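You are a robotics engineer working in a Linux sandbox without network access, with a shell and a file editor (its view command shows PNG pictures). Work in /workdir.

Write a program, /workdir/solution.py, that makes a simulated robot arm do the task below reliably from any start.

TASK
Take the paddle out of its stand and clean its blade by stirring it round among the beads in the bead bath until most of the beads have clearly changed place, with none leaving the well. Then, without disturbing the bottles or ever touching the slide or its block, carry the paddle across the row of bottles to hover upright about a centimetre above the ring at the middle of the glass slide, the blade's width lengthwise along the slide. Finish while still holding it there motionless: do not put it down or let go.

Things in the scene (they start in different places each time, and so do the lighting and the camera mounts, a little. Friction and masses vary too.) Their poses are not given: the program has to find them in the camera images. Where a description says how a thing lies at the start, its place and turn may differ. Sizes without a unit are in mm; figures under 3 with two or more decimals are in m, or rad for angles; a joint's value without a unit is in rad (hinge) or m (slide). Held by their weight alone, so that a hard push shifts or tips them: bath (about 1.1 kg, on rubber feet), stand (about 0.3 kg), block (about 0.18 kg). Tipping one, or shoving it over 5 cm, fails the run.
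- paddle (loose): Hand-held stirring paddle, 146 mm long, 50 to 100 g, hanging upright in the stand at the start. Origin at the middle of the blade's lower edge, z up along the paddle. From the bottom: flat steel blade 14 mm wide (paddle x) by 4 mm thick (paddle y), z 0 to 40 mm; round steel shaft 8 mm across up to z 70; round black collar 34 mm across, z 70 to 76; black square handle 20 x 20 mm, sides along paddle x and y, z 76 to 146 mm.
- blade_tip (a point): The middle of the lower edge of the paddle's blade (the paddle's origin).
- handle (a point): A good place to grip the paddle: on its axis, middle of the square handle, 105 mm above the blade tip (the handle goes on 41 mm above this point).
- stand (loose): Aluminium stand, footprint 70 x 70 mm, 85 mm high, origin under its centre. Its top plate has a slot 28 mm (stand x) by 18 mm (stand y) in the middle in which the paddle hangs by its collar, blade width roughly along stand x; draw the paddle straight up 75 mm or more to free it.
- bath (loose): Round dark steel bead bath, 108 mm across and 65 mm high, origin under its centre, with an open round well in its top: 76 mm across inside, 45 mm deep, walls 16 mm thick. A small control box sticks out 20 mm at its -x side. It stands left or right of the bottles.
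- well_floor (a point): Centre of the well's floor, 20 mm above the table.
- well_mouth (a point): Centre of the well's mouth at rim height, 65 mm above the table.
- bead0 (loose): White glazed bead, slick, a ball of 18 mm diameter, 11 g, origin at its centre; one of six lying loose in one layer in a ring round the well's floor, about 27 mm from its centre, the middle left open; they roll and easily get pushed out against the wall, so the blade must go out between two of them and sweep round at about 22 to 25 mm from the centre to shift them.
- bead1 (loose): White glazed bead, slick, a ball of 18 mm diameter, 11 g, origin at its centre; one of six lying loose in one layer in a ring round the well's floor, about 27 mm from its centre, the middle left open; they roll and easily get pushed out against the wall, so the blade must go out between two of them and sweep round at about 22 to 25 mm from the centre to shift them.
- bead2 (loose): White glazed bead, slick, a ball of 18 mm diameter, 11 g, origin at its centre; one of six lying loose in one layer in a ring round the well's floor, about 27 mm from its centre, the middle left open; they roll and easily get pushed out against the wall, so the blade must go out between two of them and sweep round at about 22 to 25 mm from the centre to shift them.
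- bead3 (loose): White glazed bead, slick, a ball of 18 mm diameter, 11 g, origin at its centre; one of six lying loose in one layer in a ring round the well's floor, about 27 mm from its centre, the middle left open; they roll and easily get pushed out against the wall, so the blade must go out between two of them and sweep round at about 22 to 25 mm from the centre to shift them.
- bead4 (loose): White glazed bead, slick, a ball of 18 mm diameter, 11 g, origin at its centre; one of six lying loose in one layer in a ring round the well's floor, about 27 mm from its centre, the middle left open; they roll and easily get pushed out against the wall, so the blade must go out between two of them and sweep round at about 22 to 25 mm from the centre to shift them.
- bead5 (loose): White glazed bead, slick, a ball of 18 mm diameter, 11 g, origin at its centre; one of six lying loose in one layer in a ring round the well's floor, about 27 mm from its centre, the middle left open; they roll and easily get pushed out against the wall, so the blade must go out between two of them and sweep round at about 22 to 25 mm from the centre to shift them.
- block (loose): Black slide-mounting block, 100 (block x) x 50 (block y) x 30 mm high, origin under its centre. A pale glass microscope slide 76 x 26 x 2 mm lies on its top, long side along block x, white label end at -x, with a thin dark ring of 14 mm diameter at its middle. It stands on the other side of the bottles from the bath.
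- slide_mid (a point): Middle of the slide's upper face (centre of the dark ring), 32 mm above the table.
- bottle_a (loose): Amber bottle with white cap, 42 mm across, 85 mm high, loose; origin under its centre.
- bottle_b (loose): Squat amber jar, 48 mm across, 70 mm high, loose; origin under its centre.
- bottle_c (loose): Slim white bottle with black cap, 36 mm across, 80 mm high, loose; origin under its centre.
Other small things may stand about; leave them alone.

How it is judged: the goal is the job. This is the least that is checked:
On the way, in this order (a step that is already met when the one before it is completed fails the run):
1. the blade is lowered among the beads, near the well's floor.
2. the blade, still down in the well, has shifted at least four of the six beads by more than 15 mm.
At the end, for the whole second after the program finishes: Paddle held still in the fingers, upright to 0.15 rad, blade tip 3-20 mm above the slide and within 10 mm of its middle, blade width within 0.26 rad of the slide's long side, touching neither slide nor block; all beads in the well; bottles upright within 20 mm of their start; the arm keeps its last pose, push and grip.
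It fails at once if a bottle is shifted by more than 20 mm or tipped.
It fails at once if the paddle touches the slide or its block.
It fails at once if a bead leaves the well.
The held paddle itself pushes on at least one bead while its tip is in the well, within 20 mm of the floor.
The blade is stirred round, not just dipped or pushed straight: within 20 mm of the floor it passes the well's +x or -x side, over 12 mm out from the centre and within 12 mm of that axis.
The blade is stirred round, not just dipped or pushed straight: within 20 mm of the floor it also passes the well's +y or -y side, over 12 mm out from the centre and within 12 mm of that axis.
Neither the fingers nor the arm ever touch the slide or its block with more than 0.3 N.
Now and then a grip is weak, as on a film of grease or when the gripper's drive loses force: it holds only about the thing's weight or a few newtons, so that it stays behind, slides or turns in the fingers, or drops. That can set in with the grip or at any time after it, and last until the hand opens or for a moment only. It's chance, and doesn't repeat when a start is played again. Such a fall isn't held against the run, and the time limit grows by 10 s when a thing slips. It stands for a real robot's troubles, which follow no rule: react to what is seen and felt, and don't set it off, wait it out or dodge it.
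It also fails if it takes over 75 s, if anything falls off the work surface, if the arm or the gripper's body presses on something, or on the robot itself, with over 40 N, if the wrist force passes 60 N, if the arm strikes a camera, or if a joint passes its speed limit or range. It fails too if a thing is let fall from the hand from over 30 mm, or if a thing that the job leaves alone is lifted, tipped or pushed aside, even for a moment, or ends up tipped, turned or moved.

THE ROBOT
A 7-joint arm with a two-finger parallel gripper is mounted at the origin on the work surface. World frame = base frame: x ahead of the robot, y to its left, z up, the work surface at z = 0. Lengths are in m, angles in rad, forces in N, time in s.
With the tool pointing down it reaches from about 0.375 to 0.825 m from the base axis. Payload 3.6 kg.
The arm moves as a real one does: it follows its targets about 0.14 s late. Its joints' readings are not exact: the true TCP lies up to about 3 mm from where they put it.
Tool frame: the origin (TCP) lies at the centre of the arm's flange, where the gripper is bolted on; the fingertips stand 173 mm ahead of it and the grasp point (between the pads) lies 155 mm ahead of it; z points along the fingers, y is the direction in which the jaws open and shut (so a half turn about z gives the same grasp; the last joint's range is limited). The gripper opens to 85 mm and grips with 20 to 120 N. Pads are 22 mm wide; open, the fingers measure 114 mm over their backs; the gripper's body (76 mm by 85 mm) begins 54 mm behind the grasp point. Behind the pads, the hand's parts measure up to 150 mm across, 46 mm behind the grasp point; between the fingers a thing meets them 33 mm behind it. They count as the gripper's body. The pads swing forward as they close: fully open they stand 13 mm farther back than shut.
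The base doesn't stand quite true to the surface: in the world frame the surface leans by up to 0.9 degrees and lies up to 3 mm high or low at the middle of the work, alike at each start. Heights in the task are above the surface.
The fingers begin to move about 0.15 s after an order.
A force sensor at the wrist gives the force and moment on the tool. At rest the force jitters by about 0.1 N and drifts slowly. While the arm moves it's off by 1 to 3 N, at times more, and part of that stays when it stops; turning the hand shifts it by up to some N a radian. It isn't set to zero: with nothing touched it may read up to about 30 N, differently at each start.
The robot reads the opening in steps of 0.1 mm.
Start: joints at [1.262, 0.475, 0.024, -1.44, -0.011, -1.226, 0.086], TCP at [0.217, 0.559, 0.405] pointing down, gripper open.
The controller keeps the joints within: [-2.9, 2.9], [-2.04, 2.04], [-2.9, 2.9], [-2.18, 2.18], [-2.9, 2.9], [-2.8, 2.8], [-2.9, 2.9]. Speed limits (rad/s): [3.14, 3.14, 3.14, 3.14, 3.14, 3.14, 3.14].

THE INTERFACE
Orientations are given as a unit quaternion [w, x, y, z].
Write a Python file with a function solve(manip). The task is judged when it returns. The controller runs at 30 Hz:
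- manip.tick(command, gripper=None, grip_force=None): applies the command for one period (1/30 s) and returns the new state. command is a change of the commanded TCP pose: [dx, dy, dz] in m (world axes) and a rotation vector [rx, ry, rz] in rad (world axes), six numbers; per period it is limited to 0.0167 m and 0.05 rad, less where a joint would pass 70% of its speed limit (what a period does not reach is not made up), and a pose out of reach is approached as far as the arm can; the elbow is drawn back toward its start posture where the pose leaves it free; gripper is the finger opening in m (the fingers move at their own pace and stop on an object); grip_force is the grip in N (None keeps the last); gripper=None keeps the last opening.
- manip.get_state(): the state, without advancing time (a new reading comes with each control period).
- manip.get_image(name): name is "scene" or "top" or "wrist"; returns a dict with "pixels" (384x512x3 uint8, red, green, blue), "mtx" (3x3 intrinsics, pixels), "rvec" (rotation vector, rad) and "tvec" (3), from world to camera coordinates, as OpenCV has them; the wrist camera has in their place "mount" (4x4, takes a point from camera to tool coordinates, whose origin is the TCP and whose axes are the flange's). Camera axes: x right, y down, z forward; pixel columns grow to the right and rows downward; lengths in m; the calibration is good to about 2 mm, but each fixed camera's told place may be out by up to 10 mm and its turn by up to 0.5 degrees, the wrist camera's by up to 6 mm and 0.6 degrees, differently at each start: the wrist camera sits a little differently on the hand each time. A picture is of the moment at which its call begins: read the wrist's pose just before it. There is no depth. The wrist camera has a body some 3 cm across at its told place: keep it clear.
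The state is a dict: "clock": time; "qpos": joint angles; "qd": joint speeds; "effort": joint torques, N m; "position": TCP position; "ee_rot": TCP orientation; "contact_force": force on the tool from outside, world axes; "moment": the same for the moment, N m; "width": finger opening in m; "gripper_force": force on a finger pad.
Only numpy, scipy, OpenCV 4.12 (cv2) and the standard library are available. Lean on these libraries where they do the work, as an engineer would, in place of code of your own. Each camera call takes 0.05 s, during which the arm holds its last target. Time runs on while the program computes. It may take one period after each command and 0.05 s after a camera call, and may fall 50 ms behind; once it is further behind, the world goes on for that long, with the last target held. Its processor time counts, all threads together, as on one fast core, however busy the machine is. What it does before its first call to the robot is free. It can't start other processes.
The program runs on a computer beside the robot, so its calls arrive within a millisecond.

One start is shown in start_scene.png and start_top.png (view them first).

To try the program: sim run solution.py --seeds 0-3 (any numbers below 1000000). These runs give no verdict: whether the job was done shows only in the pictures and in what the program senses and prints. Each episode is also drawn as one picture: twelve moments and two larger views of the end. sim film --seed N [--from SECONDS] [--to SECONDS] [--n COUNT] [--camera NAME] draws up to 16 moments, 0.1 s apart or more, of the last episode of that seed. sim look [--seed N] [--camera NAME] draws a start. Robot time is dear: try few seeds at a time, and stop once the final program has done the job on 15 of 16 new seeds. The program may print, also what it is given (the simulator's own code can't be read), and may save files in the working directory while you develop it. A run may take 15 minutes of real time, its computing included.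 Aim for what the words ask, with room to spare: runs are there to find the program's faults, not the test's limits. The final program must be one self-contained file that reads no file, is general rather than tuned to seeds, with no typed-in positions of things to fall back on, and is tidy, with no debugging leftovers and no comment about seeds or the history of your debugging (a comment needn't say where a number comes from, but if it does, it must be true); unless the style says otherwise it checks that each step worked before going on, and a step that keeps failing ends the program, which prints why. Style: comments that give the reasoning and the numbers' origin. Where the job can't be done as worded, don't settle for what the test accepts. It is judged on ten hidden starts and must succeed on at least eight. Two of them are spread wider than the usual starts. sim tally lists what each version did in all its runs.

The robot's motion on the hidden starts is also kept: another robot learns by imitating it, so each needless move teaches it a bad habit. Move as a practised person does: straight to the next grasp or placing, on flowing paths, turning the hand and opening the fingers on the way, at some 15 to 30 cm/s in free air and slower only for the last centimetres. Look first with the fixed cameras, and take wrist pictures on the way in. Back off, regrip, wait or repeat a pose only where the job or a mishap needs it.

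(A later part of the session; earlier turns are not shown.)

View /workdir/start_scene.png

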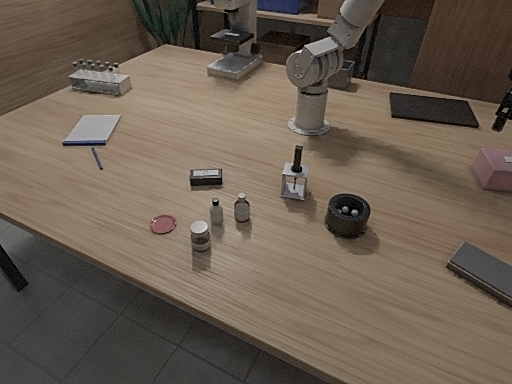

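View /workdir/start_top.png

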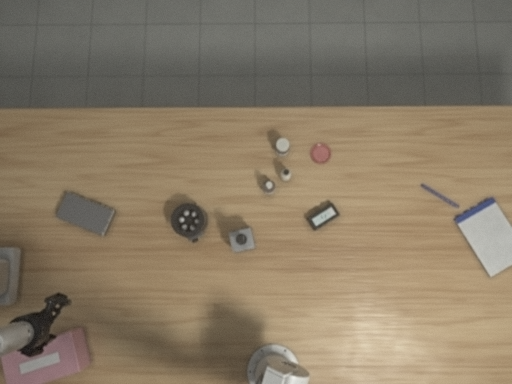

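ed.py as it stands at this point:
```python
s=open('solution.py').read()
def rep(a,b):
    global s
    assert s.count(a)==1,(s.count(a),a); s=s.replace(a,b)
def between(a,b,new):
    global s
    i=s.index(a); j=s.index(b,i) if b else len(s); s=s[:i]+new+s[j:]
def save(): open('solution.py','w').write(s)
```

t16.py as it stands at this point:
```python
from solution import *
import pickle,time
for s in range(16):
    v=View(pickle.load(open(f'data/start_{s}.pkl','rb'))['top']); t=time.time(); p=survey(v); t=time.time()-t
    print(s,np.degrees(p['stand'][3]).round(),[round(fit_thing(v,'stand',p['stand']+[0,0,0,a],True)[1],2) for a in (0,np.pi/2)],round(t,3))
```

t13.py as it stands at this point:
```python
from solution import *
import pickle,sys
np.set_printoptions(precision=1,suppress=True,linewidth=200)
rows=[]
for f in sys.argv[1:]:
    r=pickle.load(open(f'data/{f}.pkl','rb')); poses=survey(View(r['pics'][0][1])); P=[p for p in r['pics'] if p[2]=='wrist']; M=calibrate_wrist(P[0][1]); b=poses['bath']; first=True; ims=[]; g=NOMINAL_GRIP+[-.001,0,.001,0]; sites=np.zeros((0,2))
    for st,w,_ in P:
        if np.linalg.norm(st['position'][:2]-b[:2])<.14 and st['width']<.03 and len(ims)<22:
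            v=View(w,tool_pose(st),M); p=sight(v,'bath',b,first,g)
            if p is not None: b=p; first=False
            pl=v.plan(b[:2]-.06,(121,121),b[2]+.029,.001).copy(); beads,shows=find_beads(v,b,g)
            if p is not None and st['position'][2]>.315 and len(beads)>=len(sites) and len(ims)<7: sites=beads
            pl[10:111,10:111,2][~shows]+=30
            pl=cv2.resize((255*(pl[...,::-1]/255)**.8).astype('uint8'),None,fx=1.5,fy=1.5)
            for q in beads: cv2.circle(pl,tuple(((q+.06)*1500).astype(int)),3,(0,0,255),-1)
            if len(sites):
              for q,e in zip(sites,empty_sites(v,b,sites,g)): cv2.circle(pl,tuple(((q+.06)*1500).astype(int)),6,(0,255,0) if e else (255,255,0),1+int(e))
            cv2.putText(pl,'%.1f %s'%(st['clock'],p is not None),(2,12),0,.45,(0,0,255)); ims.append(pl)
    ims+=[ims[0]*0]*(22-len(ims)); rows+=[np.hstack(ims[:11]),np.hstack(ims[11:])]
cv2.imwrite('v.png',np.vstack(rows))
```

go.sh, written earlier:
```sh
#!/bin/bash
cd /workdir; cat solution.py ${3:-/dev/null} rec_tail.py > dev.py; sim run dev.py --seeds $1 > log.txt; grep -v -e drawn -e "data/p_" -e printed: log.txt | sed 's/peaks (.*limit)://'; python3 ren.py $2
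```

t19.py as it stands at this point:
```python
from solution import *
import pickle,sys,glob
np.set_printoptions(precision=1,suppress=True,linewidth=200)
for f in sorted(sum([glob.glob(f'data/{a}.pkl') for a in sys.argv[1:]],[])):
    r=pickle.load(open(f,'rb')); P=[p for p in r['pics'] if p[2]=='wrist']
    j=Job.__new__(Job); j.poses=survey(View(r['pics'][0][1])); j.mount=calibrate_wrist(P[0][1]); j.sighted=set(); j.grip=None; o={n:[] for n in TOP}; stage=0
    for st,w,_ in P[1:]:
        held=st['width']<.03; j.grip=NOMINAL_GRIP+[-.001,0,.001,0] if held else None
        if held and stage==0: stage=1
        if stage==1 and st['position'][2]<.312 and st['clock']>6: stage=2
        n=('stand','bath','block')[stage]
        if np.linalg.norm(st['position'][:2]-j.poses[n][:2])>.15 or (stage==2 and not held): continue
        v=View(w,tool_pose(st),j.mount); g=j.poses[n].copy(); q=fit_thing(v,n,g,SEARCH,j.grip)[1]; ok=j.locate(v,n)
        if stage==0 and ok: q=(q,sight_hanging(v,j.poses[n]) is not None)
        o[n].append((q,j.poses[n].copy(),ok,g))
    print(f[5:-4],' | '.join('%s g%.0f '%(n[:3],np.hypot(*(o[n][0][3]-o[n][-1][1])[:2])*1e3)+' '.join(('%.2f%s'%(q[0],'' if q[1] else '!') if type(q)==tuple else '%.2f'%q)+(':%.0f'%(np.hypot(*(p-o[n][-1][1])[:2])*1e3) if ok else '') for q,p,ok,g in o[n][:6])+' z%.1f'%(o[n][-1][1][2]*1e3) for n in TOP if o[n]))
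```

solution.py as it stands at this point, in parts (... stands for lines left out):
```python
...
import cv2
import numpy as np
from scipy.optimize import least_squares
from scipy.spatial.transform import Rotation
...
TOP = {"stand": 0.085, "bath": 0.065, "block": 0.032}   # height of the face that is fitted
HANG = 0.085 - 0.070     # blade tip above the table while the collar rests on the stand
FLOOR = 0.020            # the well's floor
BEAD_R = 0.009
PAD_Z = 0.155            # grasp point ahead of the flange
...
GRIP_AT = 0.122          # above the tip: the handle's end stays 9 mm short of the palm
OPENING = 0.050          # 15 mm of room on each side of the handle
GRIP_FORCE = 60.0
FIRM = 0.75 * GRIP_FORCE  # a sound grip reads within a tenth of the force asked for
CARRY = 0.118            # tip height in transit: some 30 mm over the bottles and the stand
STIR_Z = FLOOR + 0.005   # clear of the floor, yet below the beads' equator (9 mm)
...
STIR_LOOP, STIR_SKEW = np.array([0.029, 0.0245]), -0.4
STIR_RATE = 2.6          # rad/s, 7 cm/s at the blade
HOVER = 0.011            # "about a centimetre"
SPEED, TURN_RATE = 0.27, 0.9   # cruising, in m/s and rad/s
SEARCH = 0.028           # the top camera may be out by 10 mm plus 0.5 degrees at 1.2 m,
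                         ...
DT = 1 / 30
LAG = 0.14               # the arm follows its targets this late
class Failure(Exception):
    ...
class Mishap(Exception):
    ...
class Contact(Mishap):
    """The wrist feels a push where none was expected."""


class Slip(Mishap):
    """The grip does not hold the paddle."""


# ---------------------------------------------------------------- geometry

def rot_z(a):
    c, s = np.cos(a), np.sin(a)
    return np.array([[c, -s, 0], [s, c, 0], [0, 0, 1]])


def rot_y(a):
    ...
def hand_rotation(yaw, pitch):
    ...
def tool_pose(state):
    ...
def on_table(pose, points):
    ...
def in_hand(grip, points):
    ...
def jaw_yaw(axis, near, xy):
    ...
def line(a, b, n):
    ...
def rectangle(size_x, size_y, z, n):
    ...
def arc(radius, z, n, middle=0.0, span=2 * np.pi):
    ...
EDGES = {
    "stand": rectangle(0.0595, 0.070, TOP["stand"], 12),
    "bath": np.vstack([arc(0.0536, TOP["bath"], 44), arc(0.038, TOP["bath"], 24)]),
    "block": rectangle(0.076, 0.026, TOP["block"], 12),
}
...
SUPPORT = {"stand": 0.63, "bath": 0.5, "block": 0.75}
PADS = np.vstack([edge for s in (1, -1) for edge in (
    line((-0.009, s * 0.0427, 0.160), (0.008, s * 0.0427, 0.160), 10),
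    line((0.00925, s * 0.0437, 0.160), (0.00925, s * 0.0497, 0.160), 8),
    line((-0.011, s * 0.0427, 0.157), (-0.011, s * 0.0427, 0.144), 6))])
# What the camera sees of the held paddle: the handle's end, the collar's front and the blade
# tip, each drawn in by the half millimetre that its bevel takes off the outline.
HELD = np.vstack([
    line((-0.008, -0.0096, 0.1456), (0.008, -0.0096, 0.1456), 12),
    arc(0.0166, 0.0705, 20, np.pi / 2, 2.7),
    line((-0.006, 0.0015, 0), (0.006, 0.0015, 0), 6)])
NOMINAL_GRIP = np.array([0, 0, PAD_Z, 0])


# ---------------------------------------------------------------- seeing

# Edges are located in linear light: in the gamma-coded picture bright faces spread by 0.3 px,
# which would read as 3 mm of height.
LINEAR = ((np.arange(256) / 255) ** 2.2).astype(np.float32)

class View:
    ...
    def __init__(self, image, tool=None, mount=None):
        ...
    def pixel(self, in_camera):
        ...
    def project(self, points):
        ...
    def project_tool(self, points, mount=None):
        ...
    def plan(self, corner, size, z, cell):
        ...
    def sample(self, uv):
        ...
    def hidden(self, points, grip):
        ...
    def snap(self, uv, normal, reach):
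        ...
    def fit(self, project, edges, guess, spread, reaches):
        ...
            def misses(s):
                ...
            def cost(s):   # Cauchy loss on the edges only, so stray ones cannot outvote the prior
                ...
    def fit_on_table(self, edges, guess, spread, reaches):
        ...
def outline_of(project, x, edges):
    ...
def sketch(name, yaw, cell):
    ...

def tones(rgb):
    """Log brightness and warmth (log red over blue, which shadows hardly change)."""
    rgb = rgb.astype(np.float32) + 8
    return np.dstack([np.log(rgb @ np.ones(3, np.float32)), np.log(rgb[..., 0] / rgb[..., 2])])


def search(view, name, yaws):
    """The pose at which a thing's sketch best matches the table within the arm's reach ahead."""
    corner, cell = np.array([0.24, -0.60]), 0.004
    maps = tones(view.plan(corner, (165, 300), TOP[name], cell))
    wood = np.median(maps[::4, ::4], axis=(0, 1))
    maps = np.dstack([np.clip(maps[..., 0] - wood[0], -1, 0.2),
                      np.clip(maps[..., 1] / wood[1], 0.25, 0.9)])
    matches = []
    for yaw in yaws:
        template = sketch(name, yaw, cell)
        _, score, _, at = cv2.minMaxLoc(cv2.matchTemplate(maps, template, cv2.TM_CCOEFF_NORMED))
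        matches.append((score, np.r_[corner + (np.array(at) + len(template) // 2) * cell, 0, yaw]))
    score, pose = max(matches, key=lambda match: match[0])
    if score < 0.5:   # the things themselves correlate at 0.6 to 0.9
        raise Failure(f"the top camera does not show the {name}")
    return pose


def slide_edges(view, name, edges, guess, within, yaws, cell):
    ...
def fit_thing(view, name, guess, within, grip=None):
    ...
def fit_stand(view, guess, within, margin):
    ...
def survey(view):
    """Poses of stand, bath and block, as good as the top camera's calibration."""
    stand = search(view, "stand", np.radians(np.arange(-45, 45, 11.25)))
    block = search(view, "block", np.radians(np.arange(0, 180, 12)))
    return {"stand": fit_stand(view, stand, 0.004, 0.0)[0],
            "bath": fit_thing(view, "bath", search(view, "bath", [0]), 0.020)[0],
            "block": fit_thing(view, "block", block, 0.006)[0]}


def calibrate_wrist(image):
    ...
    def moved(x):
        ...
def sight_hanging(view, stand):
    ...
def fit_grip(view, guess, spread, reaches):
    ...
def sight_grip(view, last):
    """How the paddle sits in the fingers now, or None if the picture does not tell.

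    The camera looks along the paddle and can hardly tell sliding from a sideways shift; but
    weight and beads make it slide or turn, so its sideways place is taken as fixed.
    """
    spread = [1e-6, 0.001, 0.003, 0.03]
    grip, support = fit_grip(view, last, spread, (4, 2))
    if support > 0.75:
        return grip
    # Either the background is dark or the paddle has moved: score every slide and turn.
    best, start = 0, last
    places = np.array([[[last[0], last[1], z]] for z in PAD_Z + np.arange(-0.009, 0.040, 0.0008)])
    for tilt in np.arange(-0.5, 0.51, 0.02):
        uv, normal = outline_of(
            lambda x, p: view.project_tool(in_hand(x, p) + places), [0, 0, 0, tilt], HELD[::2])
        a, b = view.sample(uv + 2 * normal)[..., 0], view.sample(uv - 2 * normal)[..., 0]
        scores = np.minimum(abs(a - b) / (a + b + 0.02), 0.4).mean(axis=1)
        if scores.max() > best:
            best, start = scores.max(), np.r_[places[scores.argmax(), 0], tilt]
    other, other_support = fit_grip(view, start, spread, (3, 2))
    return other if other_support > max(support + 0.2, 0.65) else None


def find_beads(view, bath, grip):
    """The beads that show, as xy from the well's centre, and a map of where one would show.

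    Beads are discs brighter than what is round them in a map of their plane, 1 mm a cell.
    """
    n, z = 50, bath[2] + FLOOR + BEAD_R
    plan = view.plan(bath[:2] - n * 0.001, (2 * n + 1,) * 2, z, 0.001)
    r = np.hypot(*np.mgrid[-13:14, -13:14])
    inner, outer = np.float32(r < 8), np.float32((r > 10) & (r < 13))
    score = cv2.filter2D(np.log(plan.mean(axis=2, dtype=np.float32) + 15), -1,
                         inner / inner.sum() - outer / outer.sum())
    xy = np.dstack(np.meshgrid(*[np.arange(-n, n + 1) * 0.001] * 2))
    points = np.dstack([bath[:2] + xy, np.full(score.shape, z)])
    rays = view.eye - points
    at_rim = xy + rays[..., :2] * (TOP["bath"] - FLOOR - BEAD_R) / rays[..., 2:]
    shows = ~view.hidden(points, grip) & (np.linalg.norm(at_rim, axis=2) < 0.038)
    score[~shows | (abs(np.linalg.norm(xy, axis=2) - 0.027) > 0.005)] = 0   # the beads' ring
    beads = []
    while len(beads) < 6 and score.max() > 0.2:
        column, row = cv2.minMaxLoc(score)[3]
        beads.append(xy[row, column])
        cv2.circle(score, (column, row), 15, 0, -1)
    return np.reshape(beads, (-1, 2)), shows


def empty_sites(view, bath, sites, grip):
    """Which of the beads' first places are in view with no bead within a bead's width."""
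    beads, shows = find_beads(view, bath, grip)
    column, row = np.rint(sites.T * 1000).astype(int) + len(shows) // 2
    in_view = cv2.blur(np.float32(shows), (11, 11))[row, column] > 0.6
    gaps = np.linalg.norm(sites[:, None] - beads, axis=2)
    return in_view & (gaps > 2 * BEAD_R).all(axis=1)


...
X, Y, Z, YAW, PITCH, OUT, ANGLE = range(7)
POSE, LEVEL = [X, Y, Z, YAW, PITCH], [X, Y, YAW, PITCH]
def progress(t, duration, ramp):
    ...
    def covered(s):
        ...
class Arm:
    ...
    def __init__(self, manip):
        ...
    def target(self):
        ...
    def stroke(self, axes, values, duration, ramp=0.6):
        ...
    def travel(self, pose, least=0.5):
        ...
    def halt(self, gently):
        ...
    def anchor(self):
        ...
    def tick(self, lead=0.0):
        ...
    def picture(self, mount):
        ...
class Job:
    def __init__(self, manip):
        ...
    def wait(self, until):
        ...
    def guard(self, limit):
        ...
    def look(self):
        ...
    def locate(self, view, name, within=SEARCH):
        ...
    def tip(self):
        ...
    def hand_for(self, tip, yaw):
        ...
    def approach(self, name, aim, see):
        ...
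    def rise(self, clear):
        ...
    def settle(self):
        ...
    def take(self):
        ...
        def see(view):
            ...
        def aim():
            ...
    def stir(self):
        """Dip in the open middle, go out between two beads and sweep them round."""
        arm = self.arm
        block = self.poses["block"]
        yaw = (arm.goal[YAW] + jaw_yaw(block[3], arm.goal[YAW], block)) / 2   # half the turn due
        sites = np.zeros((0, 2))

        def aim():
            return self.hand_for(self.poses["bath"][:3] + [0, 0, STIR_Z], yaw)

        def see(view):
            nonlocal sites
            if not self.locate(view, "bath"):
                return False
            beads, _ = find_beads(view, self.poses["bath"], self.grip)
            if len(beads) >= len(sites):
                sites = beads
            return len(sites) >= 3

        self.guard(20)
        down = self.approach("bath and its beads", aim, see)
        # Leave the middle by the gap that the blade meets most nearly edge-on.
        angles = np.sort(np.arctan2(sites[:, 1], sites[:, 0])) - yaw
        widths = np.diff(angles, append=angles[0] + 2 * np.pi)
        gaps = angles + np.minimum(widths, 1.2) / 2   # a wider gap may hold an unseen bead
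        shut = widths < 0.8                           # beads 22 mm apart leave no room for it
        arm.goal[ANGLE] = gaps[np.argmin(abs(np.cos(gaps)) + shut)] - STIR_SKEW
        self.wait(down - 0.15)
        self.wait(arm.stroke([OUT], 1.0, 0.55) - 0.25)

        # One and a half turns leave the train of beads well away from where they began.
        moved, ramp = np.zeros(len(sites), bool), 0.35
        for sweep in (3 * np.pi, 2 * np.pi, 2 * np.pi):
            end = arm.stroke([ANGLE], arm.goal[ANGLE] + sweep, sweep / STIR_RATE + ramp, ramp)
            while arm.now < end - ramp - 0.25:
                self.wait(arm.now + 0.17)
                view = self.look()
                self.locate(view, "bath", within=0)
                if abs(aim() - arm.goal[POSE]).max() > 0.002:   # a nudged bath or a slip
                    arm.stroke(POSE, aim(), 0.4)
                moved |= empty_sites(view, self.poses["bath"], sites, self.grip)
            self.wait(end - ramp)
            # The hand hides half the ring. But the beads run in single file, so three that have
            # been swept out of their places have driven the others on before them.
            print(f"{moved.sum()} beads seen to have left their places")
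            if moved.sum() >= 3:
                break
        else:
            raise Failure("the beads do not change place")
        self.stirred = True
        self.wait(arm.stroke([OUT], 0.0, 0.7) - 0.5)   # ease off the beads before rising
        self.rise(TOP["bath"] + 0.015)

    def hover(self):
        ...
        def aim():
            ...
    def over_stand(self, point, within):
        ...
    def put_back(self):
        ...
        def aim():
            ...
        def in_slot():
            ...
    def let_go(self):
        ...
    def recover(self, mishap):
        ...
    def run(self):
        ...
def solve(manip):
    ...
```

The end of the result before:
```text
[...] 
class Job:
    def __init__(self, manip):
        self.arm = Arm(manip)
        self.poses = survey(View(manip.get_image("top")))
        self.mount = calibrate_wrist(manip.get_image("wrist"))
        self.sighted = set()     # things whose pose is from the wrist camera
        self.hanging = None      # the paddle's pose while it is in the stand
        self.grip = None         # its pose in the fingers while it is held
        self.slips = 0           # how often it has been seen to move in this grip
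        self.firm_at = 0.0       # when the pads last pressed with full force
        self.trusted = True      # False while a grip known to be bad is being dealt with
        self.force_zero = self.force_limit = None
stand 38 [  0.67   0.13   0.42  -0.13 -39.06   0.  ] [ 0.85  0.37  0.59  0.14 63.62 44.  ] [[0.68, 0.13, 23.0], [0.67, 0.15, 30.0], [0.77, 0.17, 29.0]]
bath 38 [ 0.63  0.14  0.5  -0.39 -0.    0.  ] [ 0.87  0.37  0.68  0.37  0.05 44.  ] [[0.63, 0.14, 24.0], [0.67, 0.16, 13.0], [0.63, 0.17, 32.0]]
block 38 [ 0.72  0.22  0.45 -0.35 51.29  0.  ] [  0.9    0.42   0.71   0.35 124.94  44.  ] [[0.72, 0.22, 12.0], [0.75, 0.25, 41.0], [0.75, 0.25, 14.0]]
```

```bash
cd /workdir; python3 - <<'E'
from ed import *
rep("def search(view, name, yaws):","def search(view, name, yaws, taken):")
rep('''within the arm's reach ahead."""''','''within the arm's reach ahead.

    The places of the things in `taken` are left out, as in glare they can look much alike.
    """''')
rep("""        _, score, _, at = cv2.minMaxLoc(cv2.matchTemplate(maps, template, cv2.TM_CCOEFF_NORMED))
        matches.append((score, np.r_[corner + (np.array(at) + len(template) // 2) * cell, 0, yaw]))
""","""        scores = cv2.matchTemplate(maps, template, cv2.TM_CCOEFF_NORMED)
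        origin = corner + len(template) // 2 * cell
        for other in taken:
            cv2.circle(scores, np.rint((other[:2] - origin) / cell).astype(int).tolist(), 12, 0, -1)
        _, score, _, at = cv2.minMaxLoc(scores)
        matches.append((score, np.r_[origin + np.array(at) * cell, 0, yaw]))
""")
between('    stand = search(view, "stand"','    return {"stand"','''    block = search(view, "block", np.radians(np.arange(0, 180, 12)), [])
    stand = search(view, "stand", np.radians(np.arange(-45, 45, 11.25)), [block])
    bath = search(view, "bath", [0], [block, stand])
''')
rep('search(view, "bath", [0]), 0.020)','bath, 0.020)')
save()
E
python3 t16.py 2>/dev/null | head -0; awk 'length>100{print FNR": "length}' solution.py; sim run solution.py --seeds 100-115 | tee final.txt | grep -v -e printed: | sed 's/peaks (.*limit)://'
```

```text
seed 100: ran (16.42 s, 0.07 s of it while the program computed)
   {'wrist_N': 13.67, 'joint_speed': 0.3}
    4 beads seen to have left their places
    holding the blade 10.4 mm above the slide, 1.0 mm from the ring's centre
seed 101: ran (19.97 s, 0.12 s of it while the program computed)
   {'wrist_N': 12.56, 'joint_speed': 0.36}
    the gripper has lost its force at 5.1 s
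    the paddle slid 40 mm and turned -0.01 rad
    the paddle has left the fingers at 5.2 s
    5 beads seen to have left their places
    holding the blade 9.1 mm above the slide, 0.9 mm from the ring's centre
seed 102: ran (17.84 s, 0.06 s of it while the program computed)
   {'wrist_N': 5.88, 'joint_speed': 0.4}
    3 beads seen to have left their places
    holding the blade 9.3 mm above the slide, 0.3 mm from the ring's centre
seed 103: ran (21.91 s, 0.07 s of it while the program computed)
   {'wrist_N': 10.17, 'joint_speed': 0.33}
    the paddle slid 4 mm and turned -0.02 rad
    the gripper has lost its force at 5.5 s
    the paddle has left the fingers at 5.6 s
    the paddle slid 3 mm and turned 0.00 rad
    4 beads seen to have left their places
    holding the blade 9.0 mm above the slide, 0.7 mm from the ring's centre
seed 104: ran (25.67 s, 0.06 s of it while the program computed)
   {'wrist_N': 4.78, 'joint_speed': 0.35}
    the gripper has lost its force at 6.3 s
    3 beads seen to have left their places
    holding the blade 9.1 mm above the slide, 0.8 mm from the ring's centre
seed 105: ran (21.76 s, 0.11 s of it while the program computed)
   {'wrist_N': 10.71, 'joint_speed': 0.27}
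    the gripper has lost its force at 5.0 s
    the paddle slid 2 mm and turned 0.00 rad
    5 beads seen to have left their places
    holding the blade 10.9 mm above the slide, 1.7 mm from the ring's centre
seed 106: ran (16.78 s, 0.08 s of it while the program computed)
   {'wrist_N': 13.21, 'joint_speed': 0.45}
    the paddle slid -1 mm and turned -0.04 rad
    5 beads seen to have left their places
    holding the blade 8.6 mm above the slide, 0.4 mm from the ring's centre
seed 107: ran (16.74 s, 0.09 s of it while the program computed)
   {'wrist_N': 11.86, 'joint_speed': 0.22}
    4 beads seen to have left their places
    holding the blade 11.3 mm above the slide, 0.8 mm from the ring's centre
seed 108: ran (17.05 s, 0.05 s of it while the program computed)
   {'wrist_N': 14.25, 'joint_speed': 0.33}
    5 beads seen to have left their places
    holding the blade 10.8 mm above the slide, 0.4 mm from the ring's centre
seed 109: ran (27.97 s, 0.12 s of it while the program computed)
   {'wrist_N': 14.21, 'joint_speed': 0.4}
    the paddle slid 25 mm and turned -0.16 rad
    the grip does not hold at 8.7 s
    the paddle slid -25 mm and turned 0.16 rad
    5 beads seen to have left their places
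    holding the blade 8.8 mm above the slide, 0.5 mm from the ring's centre
seed 110: ran (18.97 s, 0.06 s of it while the program computed)
   {'wrist_N': 2.21, 'joint_speed': 0.3}
    5 beads seen to have left their places
    holding the blade 14.1 mm above the slide, 0.8 mm from the ring's centre
seed 111: ran (16.57 s, 0.06 s of it while the program computed)
   {'wrist_N': 13.03, 'joint_speed': 0.29}
    the paddle slid 3 mm and turned 0.01 rad
    4 beads seen to have left their places
    holding the blade 11.0 mm above the slide, 0.7 mm from the ring's centre
seed 112: ran (17.2 s)
   {'wrist_N': 10.91, 'joint_speed': 0.39}
    4 beads seen to have left their places
    holding the blade 10.0 mm above the slide, 0.3 mm from the ring's centre
seed 113: ran (23.65 s, 0.05 s of it while the program computed)
   {'wrist_N': 7.13, 'joint_speed': 0.36}
    the paddle slid 6 mm and turned -0.01 rad
    the gripper has lost its force at 4.5 s
    the paddle slid 33 mm and turned 0.00 rad
    the paddle has left the fingers at 4.6 s
    the paddle slid 6 mm and turned -0.01 rad
    the gripper has lost its force at 7.5 s
    the paddle has left the fingers at 7.7 s
    5 beads seen to have left their places
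    holding the blade 10.0 mm above the slide, 1.7 mm from the ring's centre
seed 114: ran (16.66 s, 0.07 s of it while the program computed)
   {'wrist_N': 10.27, 'joint_speed': 0.26}
    4 beads seen to have left their places
    holding the blade 9.7 mm above the slide, 0.5 mm from the ring's centre
seed 115: ran (16.7 s, 0.07 s of it while the program computed)
   {'wrist_N': 9.95, 'joint_speed': 0.42}
    5 beads seen to have left their places
    holding the blade 10.6 mm above the slide, 0.4 mm from the ring's centre
seed 100 drawn, picture: /workdir/pics/film_88_100.png
seed 101 drawn, picture: /workdir/pics/film_88_101.png
seed 102 drawn, picture: /workdir/pics/film_88_102.png
seed 103 drawn, picture: /workdir/pics/film_88_103.png
seed 104 drawn, picture: /workdir/pics/film_88_104.png
seed 105 drawn, picture: /workdir/pics/film_88_105.png
seed 106 drawn, picture: /workdir/pics/film_88_106.png
seed 107 drawn, picture: /workdir/pics/film_88_107.png
seed 108 drawn, picture: /workdir/pics/film_88_108.png
seed 109 drawn, picture: /workdir/pics/film_88_109.png
seed 110 drawn, picture: /workdir/pics/film_88_110.png
seed 111 drawn, picture: /workdir/pics/film_88_111.png
seed 112 drawn, picture: /workdir/pics/film_88_112.png
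seed 113 drawn, picture: /workdir/pics/film_88_113.png
seed 114 drawn, picture: /workdir/pics/film_88_114.png
seed 115 drawn, picture: /workdir/pics/film_88_115.png
16 run
```

View /workdir/pics/film_88_113.png

```bash
cd /workdir; ./go.sh 102,104,109,110 h touch.py; sed -i 's/from solution import \*/from solution import *\ndef sight(v,n,b,first,g):\n    p,q=fit_thing(v,n,b,SEARCH if first else 0,g); return p if q>.5 else None/' t13.py; sed -i 's/len(ims)<22/len(ims)<22 and st["clock"]>5/' t13.py; python3 t13.py h_102 h_104 h_109; python3 t19.py 'h_*'
```

View /workdir/v.png

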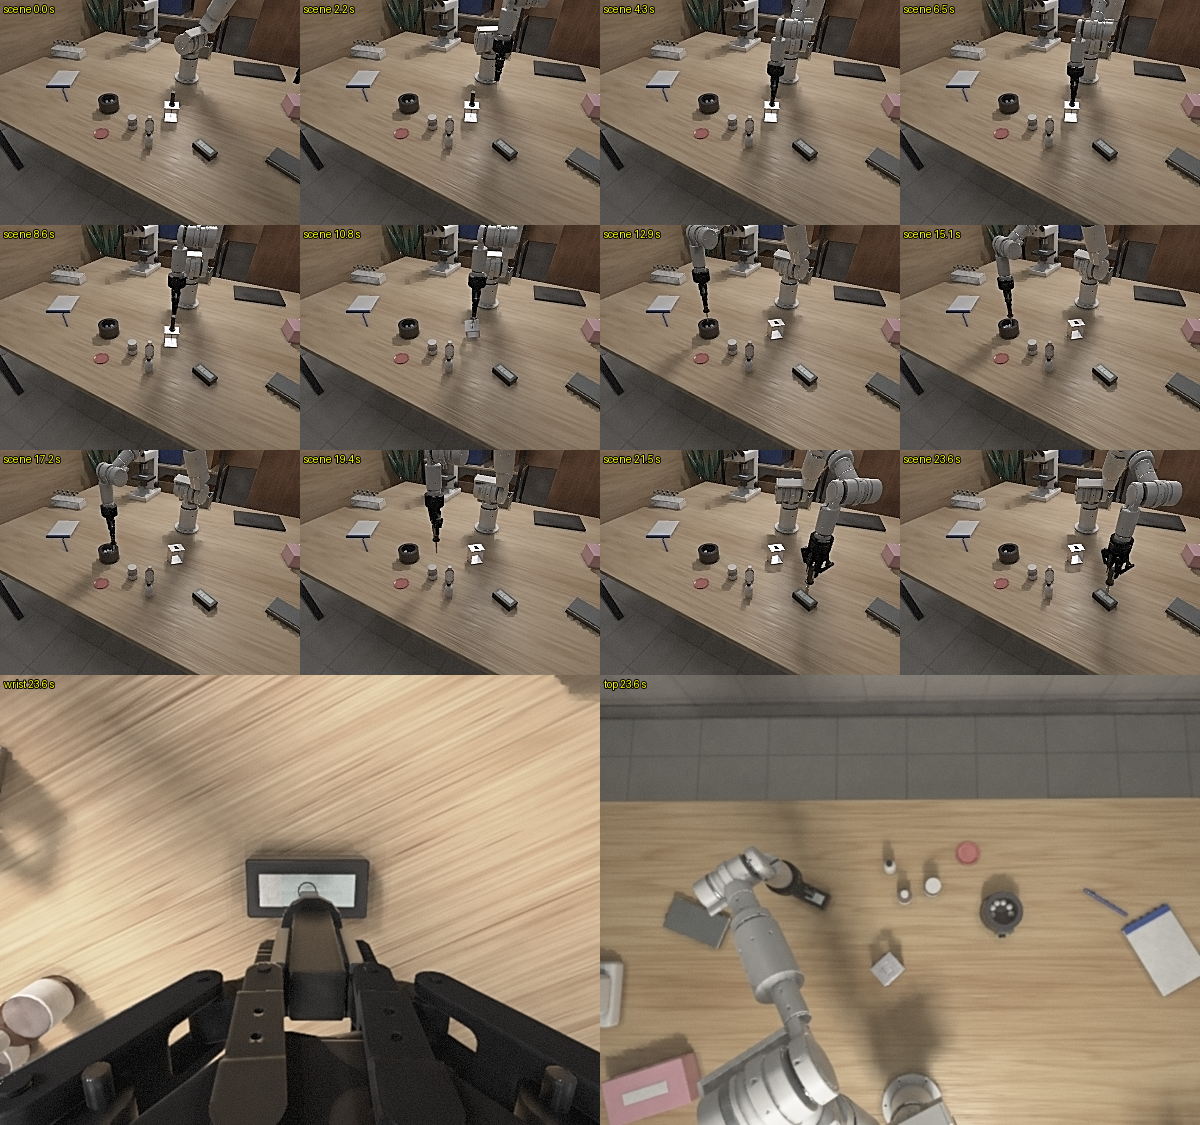

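```text
seed 102: ran (19.5 s)
   {'wrist_N': 5.7, 'joint_speed': 0.4}
    2 beads seen to have left their places
    2 beads seen to have left their places
    2 beads seen to have left their places
    stopped: the beads do not change place
    DEV true gap 6.3
seed 104: ran (20.65 s, 0.07 s of it while the program computed)
   {'wrist_N': 6.73, 'joint_speed': 0.36}
    3 beads seen to have left their places
    holding the blade 9.5 mm above the slide, 0.9 mm from the ring's centre
    DEV true gap 10.3
seed 109: ran (19.38 s, 0.05 s of it while the program computed)
   {'wrist_N': 14.2, 'joint_speed': 0.33}
    4 beads seen to have left their places
    holding the blade 9.4 mm above the slide, 0.5 mm from the ring's centre
    DEV true gap 10.8
seed 110: ran (26.59 s, 0.06 s of it while the program computed)
   {'wrist_N': 8.68, 'joint_speed': 0.3}
    the gripper has lost its force at 6.7 s
    5 beads seen to have left their places
    holding the blade 10.9 mm above the slide, 0.5 mm from the ring's centre
    DEV true gap 9.7
4 run
h_102 sta g9 0.96:4 0.88:2 0.88:1 0.85:0 0.81:0 z-4.6 | bat g5 0.00 0.00 0.78:0 0.76:0 0.79:0 z-2.7
h_104 sta g13 0.92:2 0.96:1 0.90:1 0.90:0 0.90:0 z-3.1 | bat g6 0.00 0.00 0.90:0 0.78:0 0.71:0 z-2.9 | blo g3 1.00:1 1.00:0 1.00:0 1.00:0 1.00:0 1.00:0 z-3.3
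h_109 sta g12 0.79:3 0.77:1 0.88:1 0.90:0 0.88:0 z-3.2 | bat g2 0.77:1 0.75:0 0.72:0 0.73:0 z-2.8 | blo g3 1.00:2 1.00:1 1.00:0 1.00:0 1.00:0 1.00:0 z-3.4
h_110 sta g22 0.56:3 0.71:3 0.94:1 0.90:1 0.77:1 0.77:1 z-2.3 | blo g12 1.00:1 1.00:1 1.00:0 1.00:0 1.00:0 1.00:0 z-3.4
```

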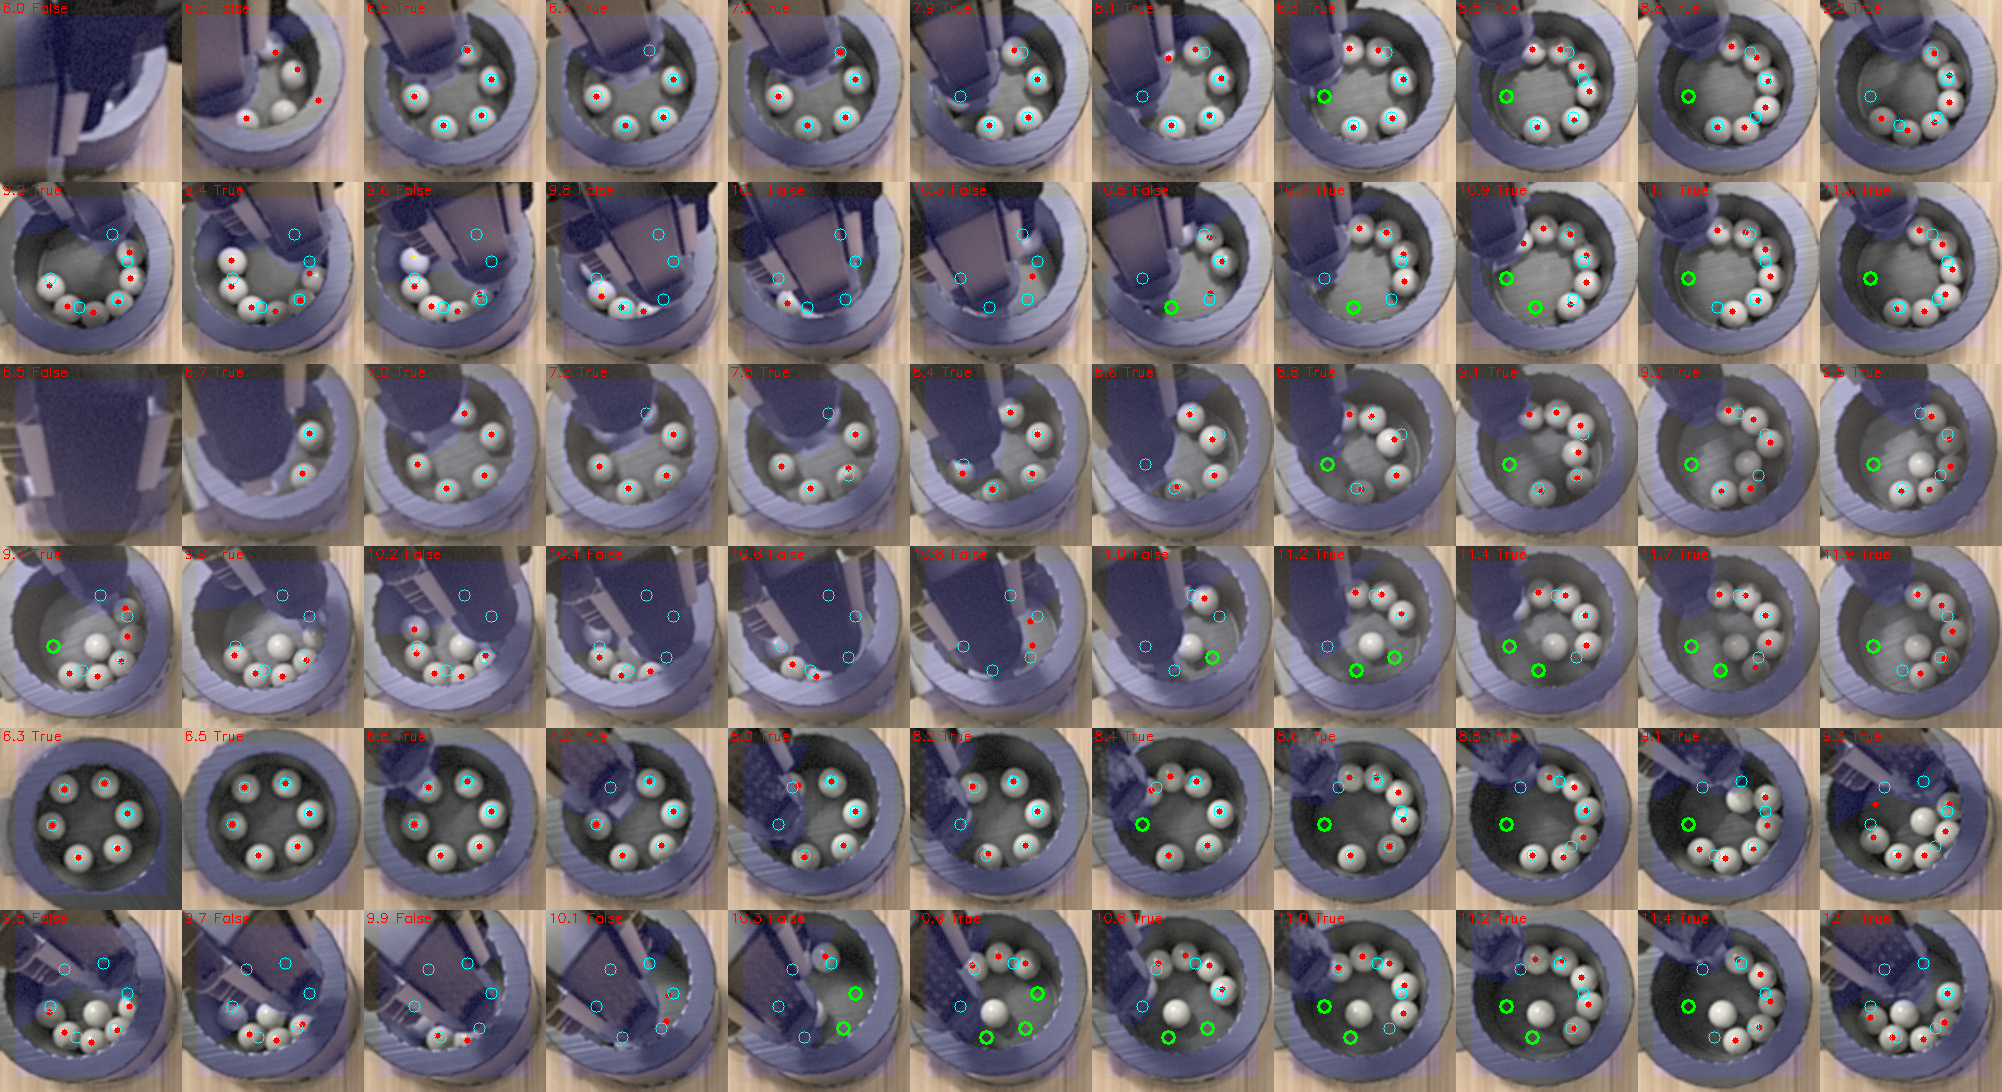

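```bash
cd /workdir; python3 - <<'E'
from ed import *
between("    n, z = 50, bath[2]","    score[~shows",'''    n, z = 50, bath[2] + FLOOR + BEAD_R
    xy = np.dstack(np.meshgrid(*[np.arange(-n, n + 1) * 0.001] * 2))
    points = np.dstack([bath[:2] + xy, np.full(xy.shape[:2], z)])
    rays = view.eye - points
    at_rim = xy + rays[..., :2] * (TOP["bath"] - FLOOR - BEAD_R) / rays[..., 2:]
    shows = ~view.hidden(points, grip) & (np.linalg.norm(at_rim, axis=2) < 0.038)
    plan = view.plan(bath[:2] - n * 0.001, (2 * n + 1,) * 2, z, 0.001)
    bright, r = np.log(plan.mean(axis=2) + 15), np.hypot(*np.mgrid[-13:14, -13:14])

    def mean_over(region):   # of what shows only, or a shiny floor by the dark hand is a bead
        total, count = (cv2.filter2D(m * shows, -1, region * 1.0) for m in (bright, 1.0))
        return total / np.maximum(count, 1)

    score = mean_over(r < 8) - mean_over((r > 10) & (r < 13))
''')
between("def empty_sites","# ------------",'''def check_sites(view, bath, sites, grip):
    """Which of the beads' first places are seen to be empty, and which to hold a bead."""
    beads, shows = find_beads(view, bath, grip)
    column, row = np.rint(sites.T * 1000).astype(int) + len(shows) // 2
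    in_view = cv2.blur(np.float32(shows), (11, 11))[row, column] > 0.6
    gaps = np.linalg.norm(sites[:, None] - beads, axis=2).min(axis=1, initial=np.inf)
    return in_view & (gaps > 0.016), gaps < BEAD_R   # the task asks for shifts over 15 mm


''')
rep("moved, ramp = np.zeros(len(sites), bool), 0.35","filled, emptied, ramp = np.ones(len(sites), bool), 0, 0.35")
rep("""                moved |= empty_sites(view, self.poses["bath"], sites, self.grip)
""","""                empty, full = check_sites(view, self.poses["bath"], sites, self.grip)
                emptied += np.sum(filled & empty)
                filled = (filled | full) & ~empty
""")
between("            # The hand hides half the ring.","                break",'''            # The hand hides half the ring. But the beads run in single file, so by the third
            # time that one is swept out of its place the others have been driven on ahead.
            print(f"saw a bead swept from its place {emptied} times")
            if emptied >= 3:
''')
rep("""    # Either the background is dark or the paddle has moved: score every slide and turn.
""","""    # Against the dark bath only the handle's end shows, but if that is in place nothing moved.
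    uv, normal = outline_of(lambda x, p: view.project_tool(in_hand(x, p)), last, HANDLE_END)
    found, contrast = view.snap(uv, normal, 3)
    if np.mean((np.linalg.norm(found - uv, axis=1) < 1.5) & (contrast > 0.3)) > 0.7:
        return None
    # Otherwise score every slide and turn.
""")
rep("""HELD = np.vstack([
    line((-0.008, -0.0096, 0.1456), (0.008, -0.0096, 0.1456), 12),
    arc(0.0166, 0.0705, 20, np.pi / 2, 2.7),
    line((-0.006, 0.0015, 0), (0.006, 0.0015, 0), 6)])""","""HANDLE_END = line((-0.008, -0.0096, 0.1456), (0.008, -0.0096, 0.1456), 12)
HELD = np.vstack([HANDLE_END, arc(0.0166, 0.0705, 20, np.pi / 2, 2.7),
                  line((-0.006, 0.0015, 0), (0.006, 0.0015, 0), 6)])""")
save()
E
cat > t21.py <<'E'
from solution import *
import pickle,sys,glob
np.set_printoptions(precision=1,suppress=True,linewidth=200)
for f in sorted(sum([glob.glob(f'data/{a}.pkl') for a in sys.argv[1:]],[])):
    r=pickle.load(open(f,'rb')); P=[p for p in r['pics'] if p[2]=='wrist']
    j=Job.__new__(Job); j.poses=survey(View(r['pics'][0][1])); j.mount=calibrate_wrist(P[0][1]); j.sighted=set(); j.grip=None
    sites=np.zeros((0,2)); filled=None; em=0; still=0; t0=None; ev=[]; none=0; n=0; ever=None; nb=[]
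    for st,w,_ in P[1:-1]:
        v=View(w,tool_pose(st),j.mount); p=st['position']
        if not .012<st['width']<.026:
            j.grip=None
            if np.linalg.norm(p[:2]-j.poses['stand'][:2])<.1 and j.locate(v,'stand'):
                h=sight_hanging(v,j.poses['stand']); hang=h if h is not None else j.poses['stand']+[0,0,HANG,0]
            continue
        if j.grip is None:
            x,_,z=(hang[:3]+[0,0,GRIP_AT]-p)@v.tool[:3,:3]; g,q=fit_grip(v,[x,0,z,0],[.001,.001,.001,.007],(5,3,2)); j.grip=g if q>.6 else np.array([x,0,z,0]); continue
        g=sight_grip(v,j.grip); n+=1
        if g is None: none+=1
        else:
            d=g-j.grip
            if abs(d[2])<.002 and abs(d[3])<.04: j.grip=j.grip+d/3
            else: j.grip=g; ev.append('%.1fs:%.0f/%.2f'%(st['clock'],d[2]*1e3,d[3]))
        if np.linalg.norm(p[:2]-j.poses['bath'][:2])<.1:
            if p[2]>.312 and t0 is None:
                if j.locate(v,'bath'):
                    if len(sites): still+=check_sites(v,j.poses['bath'],sites,j.grip)[0].sum()
                    b=find_beads(v,j.poses['bath'],j.grip)[0]; nb.append(len(b))
                    if len(b)>=len(sites): sites=b
            elif p[2]<.312 and len(sites):
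                if t0 is None: t0=st['clock']; filled=np.ones(len(sites),bool); ever=~filled
                if st['clock']>t0+3.4: continue
                j.locate(v,'bath',0); e,fu=check_sites(v,j.poses['bath'],sites,j.grip); em+=(filled&e).sum(); filled=(filled|fu)&~e; ever|=e
    print(f[5:-4],'beads',nb,'false-empty',still,'emptied',em,'sites',None if ever is None else ever.sum(),'| grip none %d/%d'%(none,n),ev)
E
python3 t21.py 'c_*' 'd_*' 'e_*' 'f_*' 'g_*' 'h_*' b_2 b_5
```

```text
b_2 beads [5, 5, 6, 5, 4] false-empty 0 emptied 5 sites 5 | grip none 3/39 ['5.2s:-7/-0.03', '12.1s:3/0.01']
b_5 beads [6, 5, 5] false-empty 0 emptied 5 sites 4 | grip none 14/39 ['13.9s:6/-0.01']
c_10 beads [4, 5, 5, 5] false-empty 0 emptied 4 sites 4 | grip none 12/47 ['6.0s:4/0.01']
c_11 beads [5, 5, 5, 5] false-empty 0 emptied 5 sites 4 | grip none 2/37 []
c_12 beads [6, 6, 6, 5, 5] false-empty 0 emptied 5 sites 4 | grip none 6/36 []
c_13 beads [6, 6, 6, 4] false-empty 0 emptied 5 sites 4 | grip none 6/33 []
c_14 beads [6, 6, 4] false-empty 0 emptied 4 sites 4 | grip none 3/33 []
c_15 beads [5, 5, 5, 5, 5, 5] false-empty 0 emptied 0 sites None | grip none 3/13 []
c_8 beads [4, 5, 6, 6, 4] false-empty 0 emptied 4 sites 4 | grip none 21/50 []
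c_9 beads [6, 6, 4] false-empty 0 emptied 6 sites 5 | grip none 9/36 []
d_11 beads [4, 5, 6, 5] false-empty 0 emptied 6 sites 5 | grip none 1/36 []
d_15 beads [4, 5, 6, 5, 4] false-empty 0 emptied 4 sites 4 | grip none 8/36 []
d_20 beads [6, 5, 5] false-empty 0 emptied 4 sites 4 | grip none 7/33 []
d_21 beads [5, 6, 5, 4] false-empty 0 emptied 6 sites 5 | grip none 16/35 []
d_22 beads [6, 5, 5] false-empty 0 emptied 5 sites 5 | grip none 11/33 []
d_23 beads [6, 5, 5] false-empty 0 emptied 3 sites 3 | grip none 10/33 []
d_24 beads [6, 6, 5, 5] false-empty 0 emptied 4 sites 4 | grip none 17/34 []
d_25 beads [6, 5, 5] false-empty 0 emptied 5 sites 4 | grip none 3/34 ['5.2s:3/0.00']
d_26 beads [4, 5, 5, 5] false-empty 0 emptied 4 sites 4 | grip none 14/37 []
d_27 beads [6, 6, 6, 5, 5] false-empty 0 emptied 4 sites 4 | grip none 6/34 []
d_28 beads [5, 5, 5, 5] false-empty 0 emptied 4 sites 4 | grip none 12/36 []
d_29 beads [4, 5, 5, 5] false-empty 0 emptied 5 sites 4 | grip none 7/37 []
d_30 beads [6, 6, 5, 5] false-empty 0 emptied 5 sites 5 | grip none 4/33 []
d_31 beads [6, 6, 5, 5] false-empty 0 emptied 4 sites 4 | grip none 11/35 []
d_32 beads [6, 5, 5] false-empty 0 emptied 4 sites 4 | grip none 4/34 []
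d_8 beads [5, 5, 5, 5] false-empty 0 emptied 5 sites 4 | grip none 4/36 []
e_33 beads [6, 6, 5, 5] false-empty 0 emptied 6 sites 5 | grip none 9/31 []
e_34 beads [6, 5, 5] false-empty 0 emptied 5 sites 4 | grip none 3/32 []
e_35 beads [6, 6, 5] false-empty 0 emptied 4 sites 4 | grip none 10/31 []
e_36 beads [5, 5, 5] false-empty 0 emptied 5 sites 4 | grip none 10/34 []
f_40 beads [6, 6, 5] false-empty 0 emptied 5 sites 4 | grip none 7/36 []
f_41 beads [4, 5, 5] false-empty 0 emptied 5 sites 4 | grip none 8/42 []
f_42 beads [5, 5, 5] false-empty 0 emptied 4 sites 4 | grip none 11/47 ['6.1s:3/0.02', '12.7s:17/-0.03']
f_43 beads [5, 4, 4, 4, 4, 4, 4, 4, 4, 3, 3, 2, 3, 3, 3, 2, 3, 3, 3, 3, 3, 3] false-empty 14 emptied 0 sites None | grip none 6/46 ['9.3s:35/0.07', '9.9s:1/-0.06']
g_43 beads [5, 5, 5] false-empty 0 emptied 4 sites 4 | grip none 8/36 ['9.1s:5/0.01']
g_44 beads [5, 5, 5] false-empty 0 emptied 5 sites 4 | grip none 7/27 []
h_102 beads [5, 4, 4] false-empty 0 emptied 3 sites 2 | grip none 17/48 []
h_104 beads [5, 4, 4] false-empty 0 emptied 5 sites 4 | grip none 0/35 []
h_109 beads [6, 6, 5] false-empty 0 emptied 6 sites 4 | grip none 10/32 []
h_110 beads [5, 5, 4] false-empty 0 emptied 5 sites 4 | grip none 15/42 []
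```

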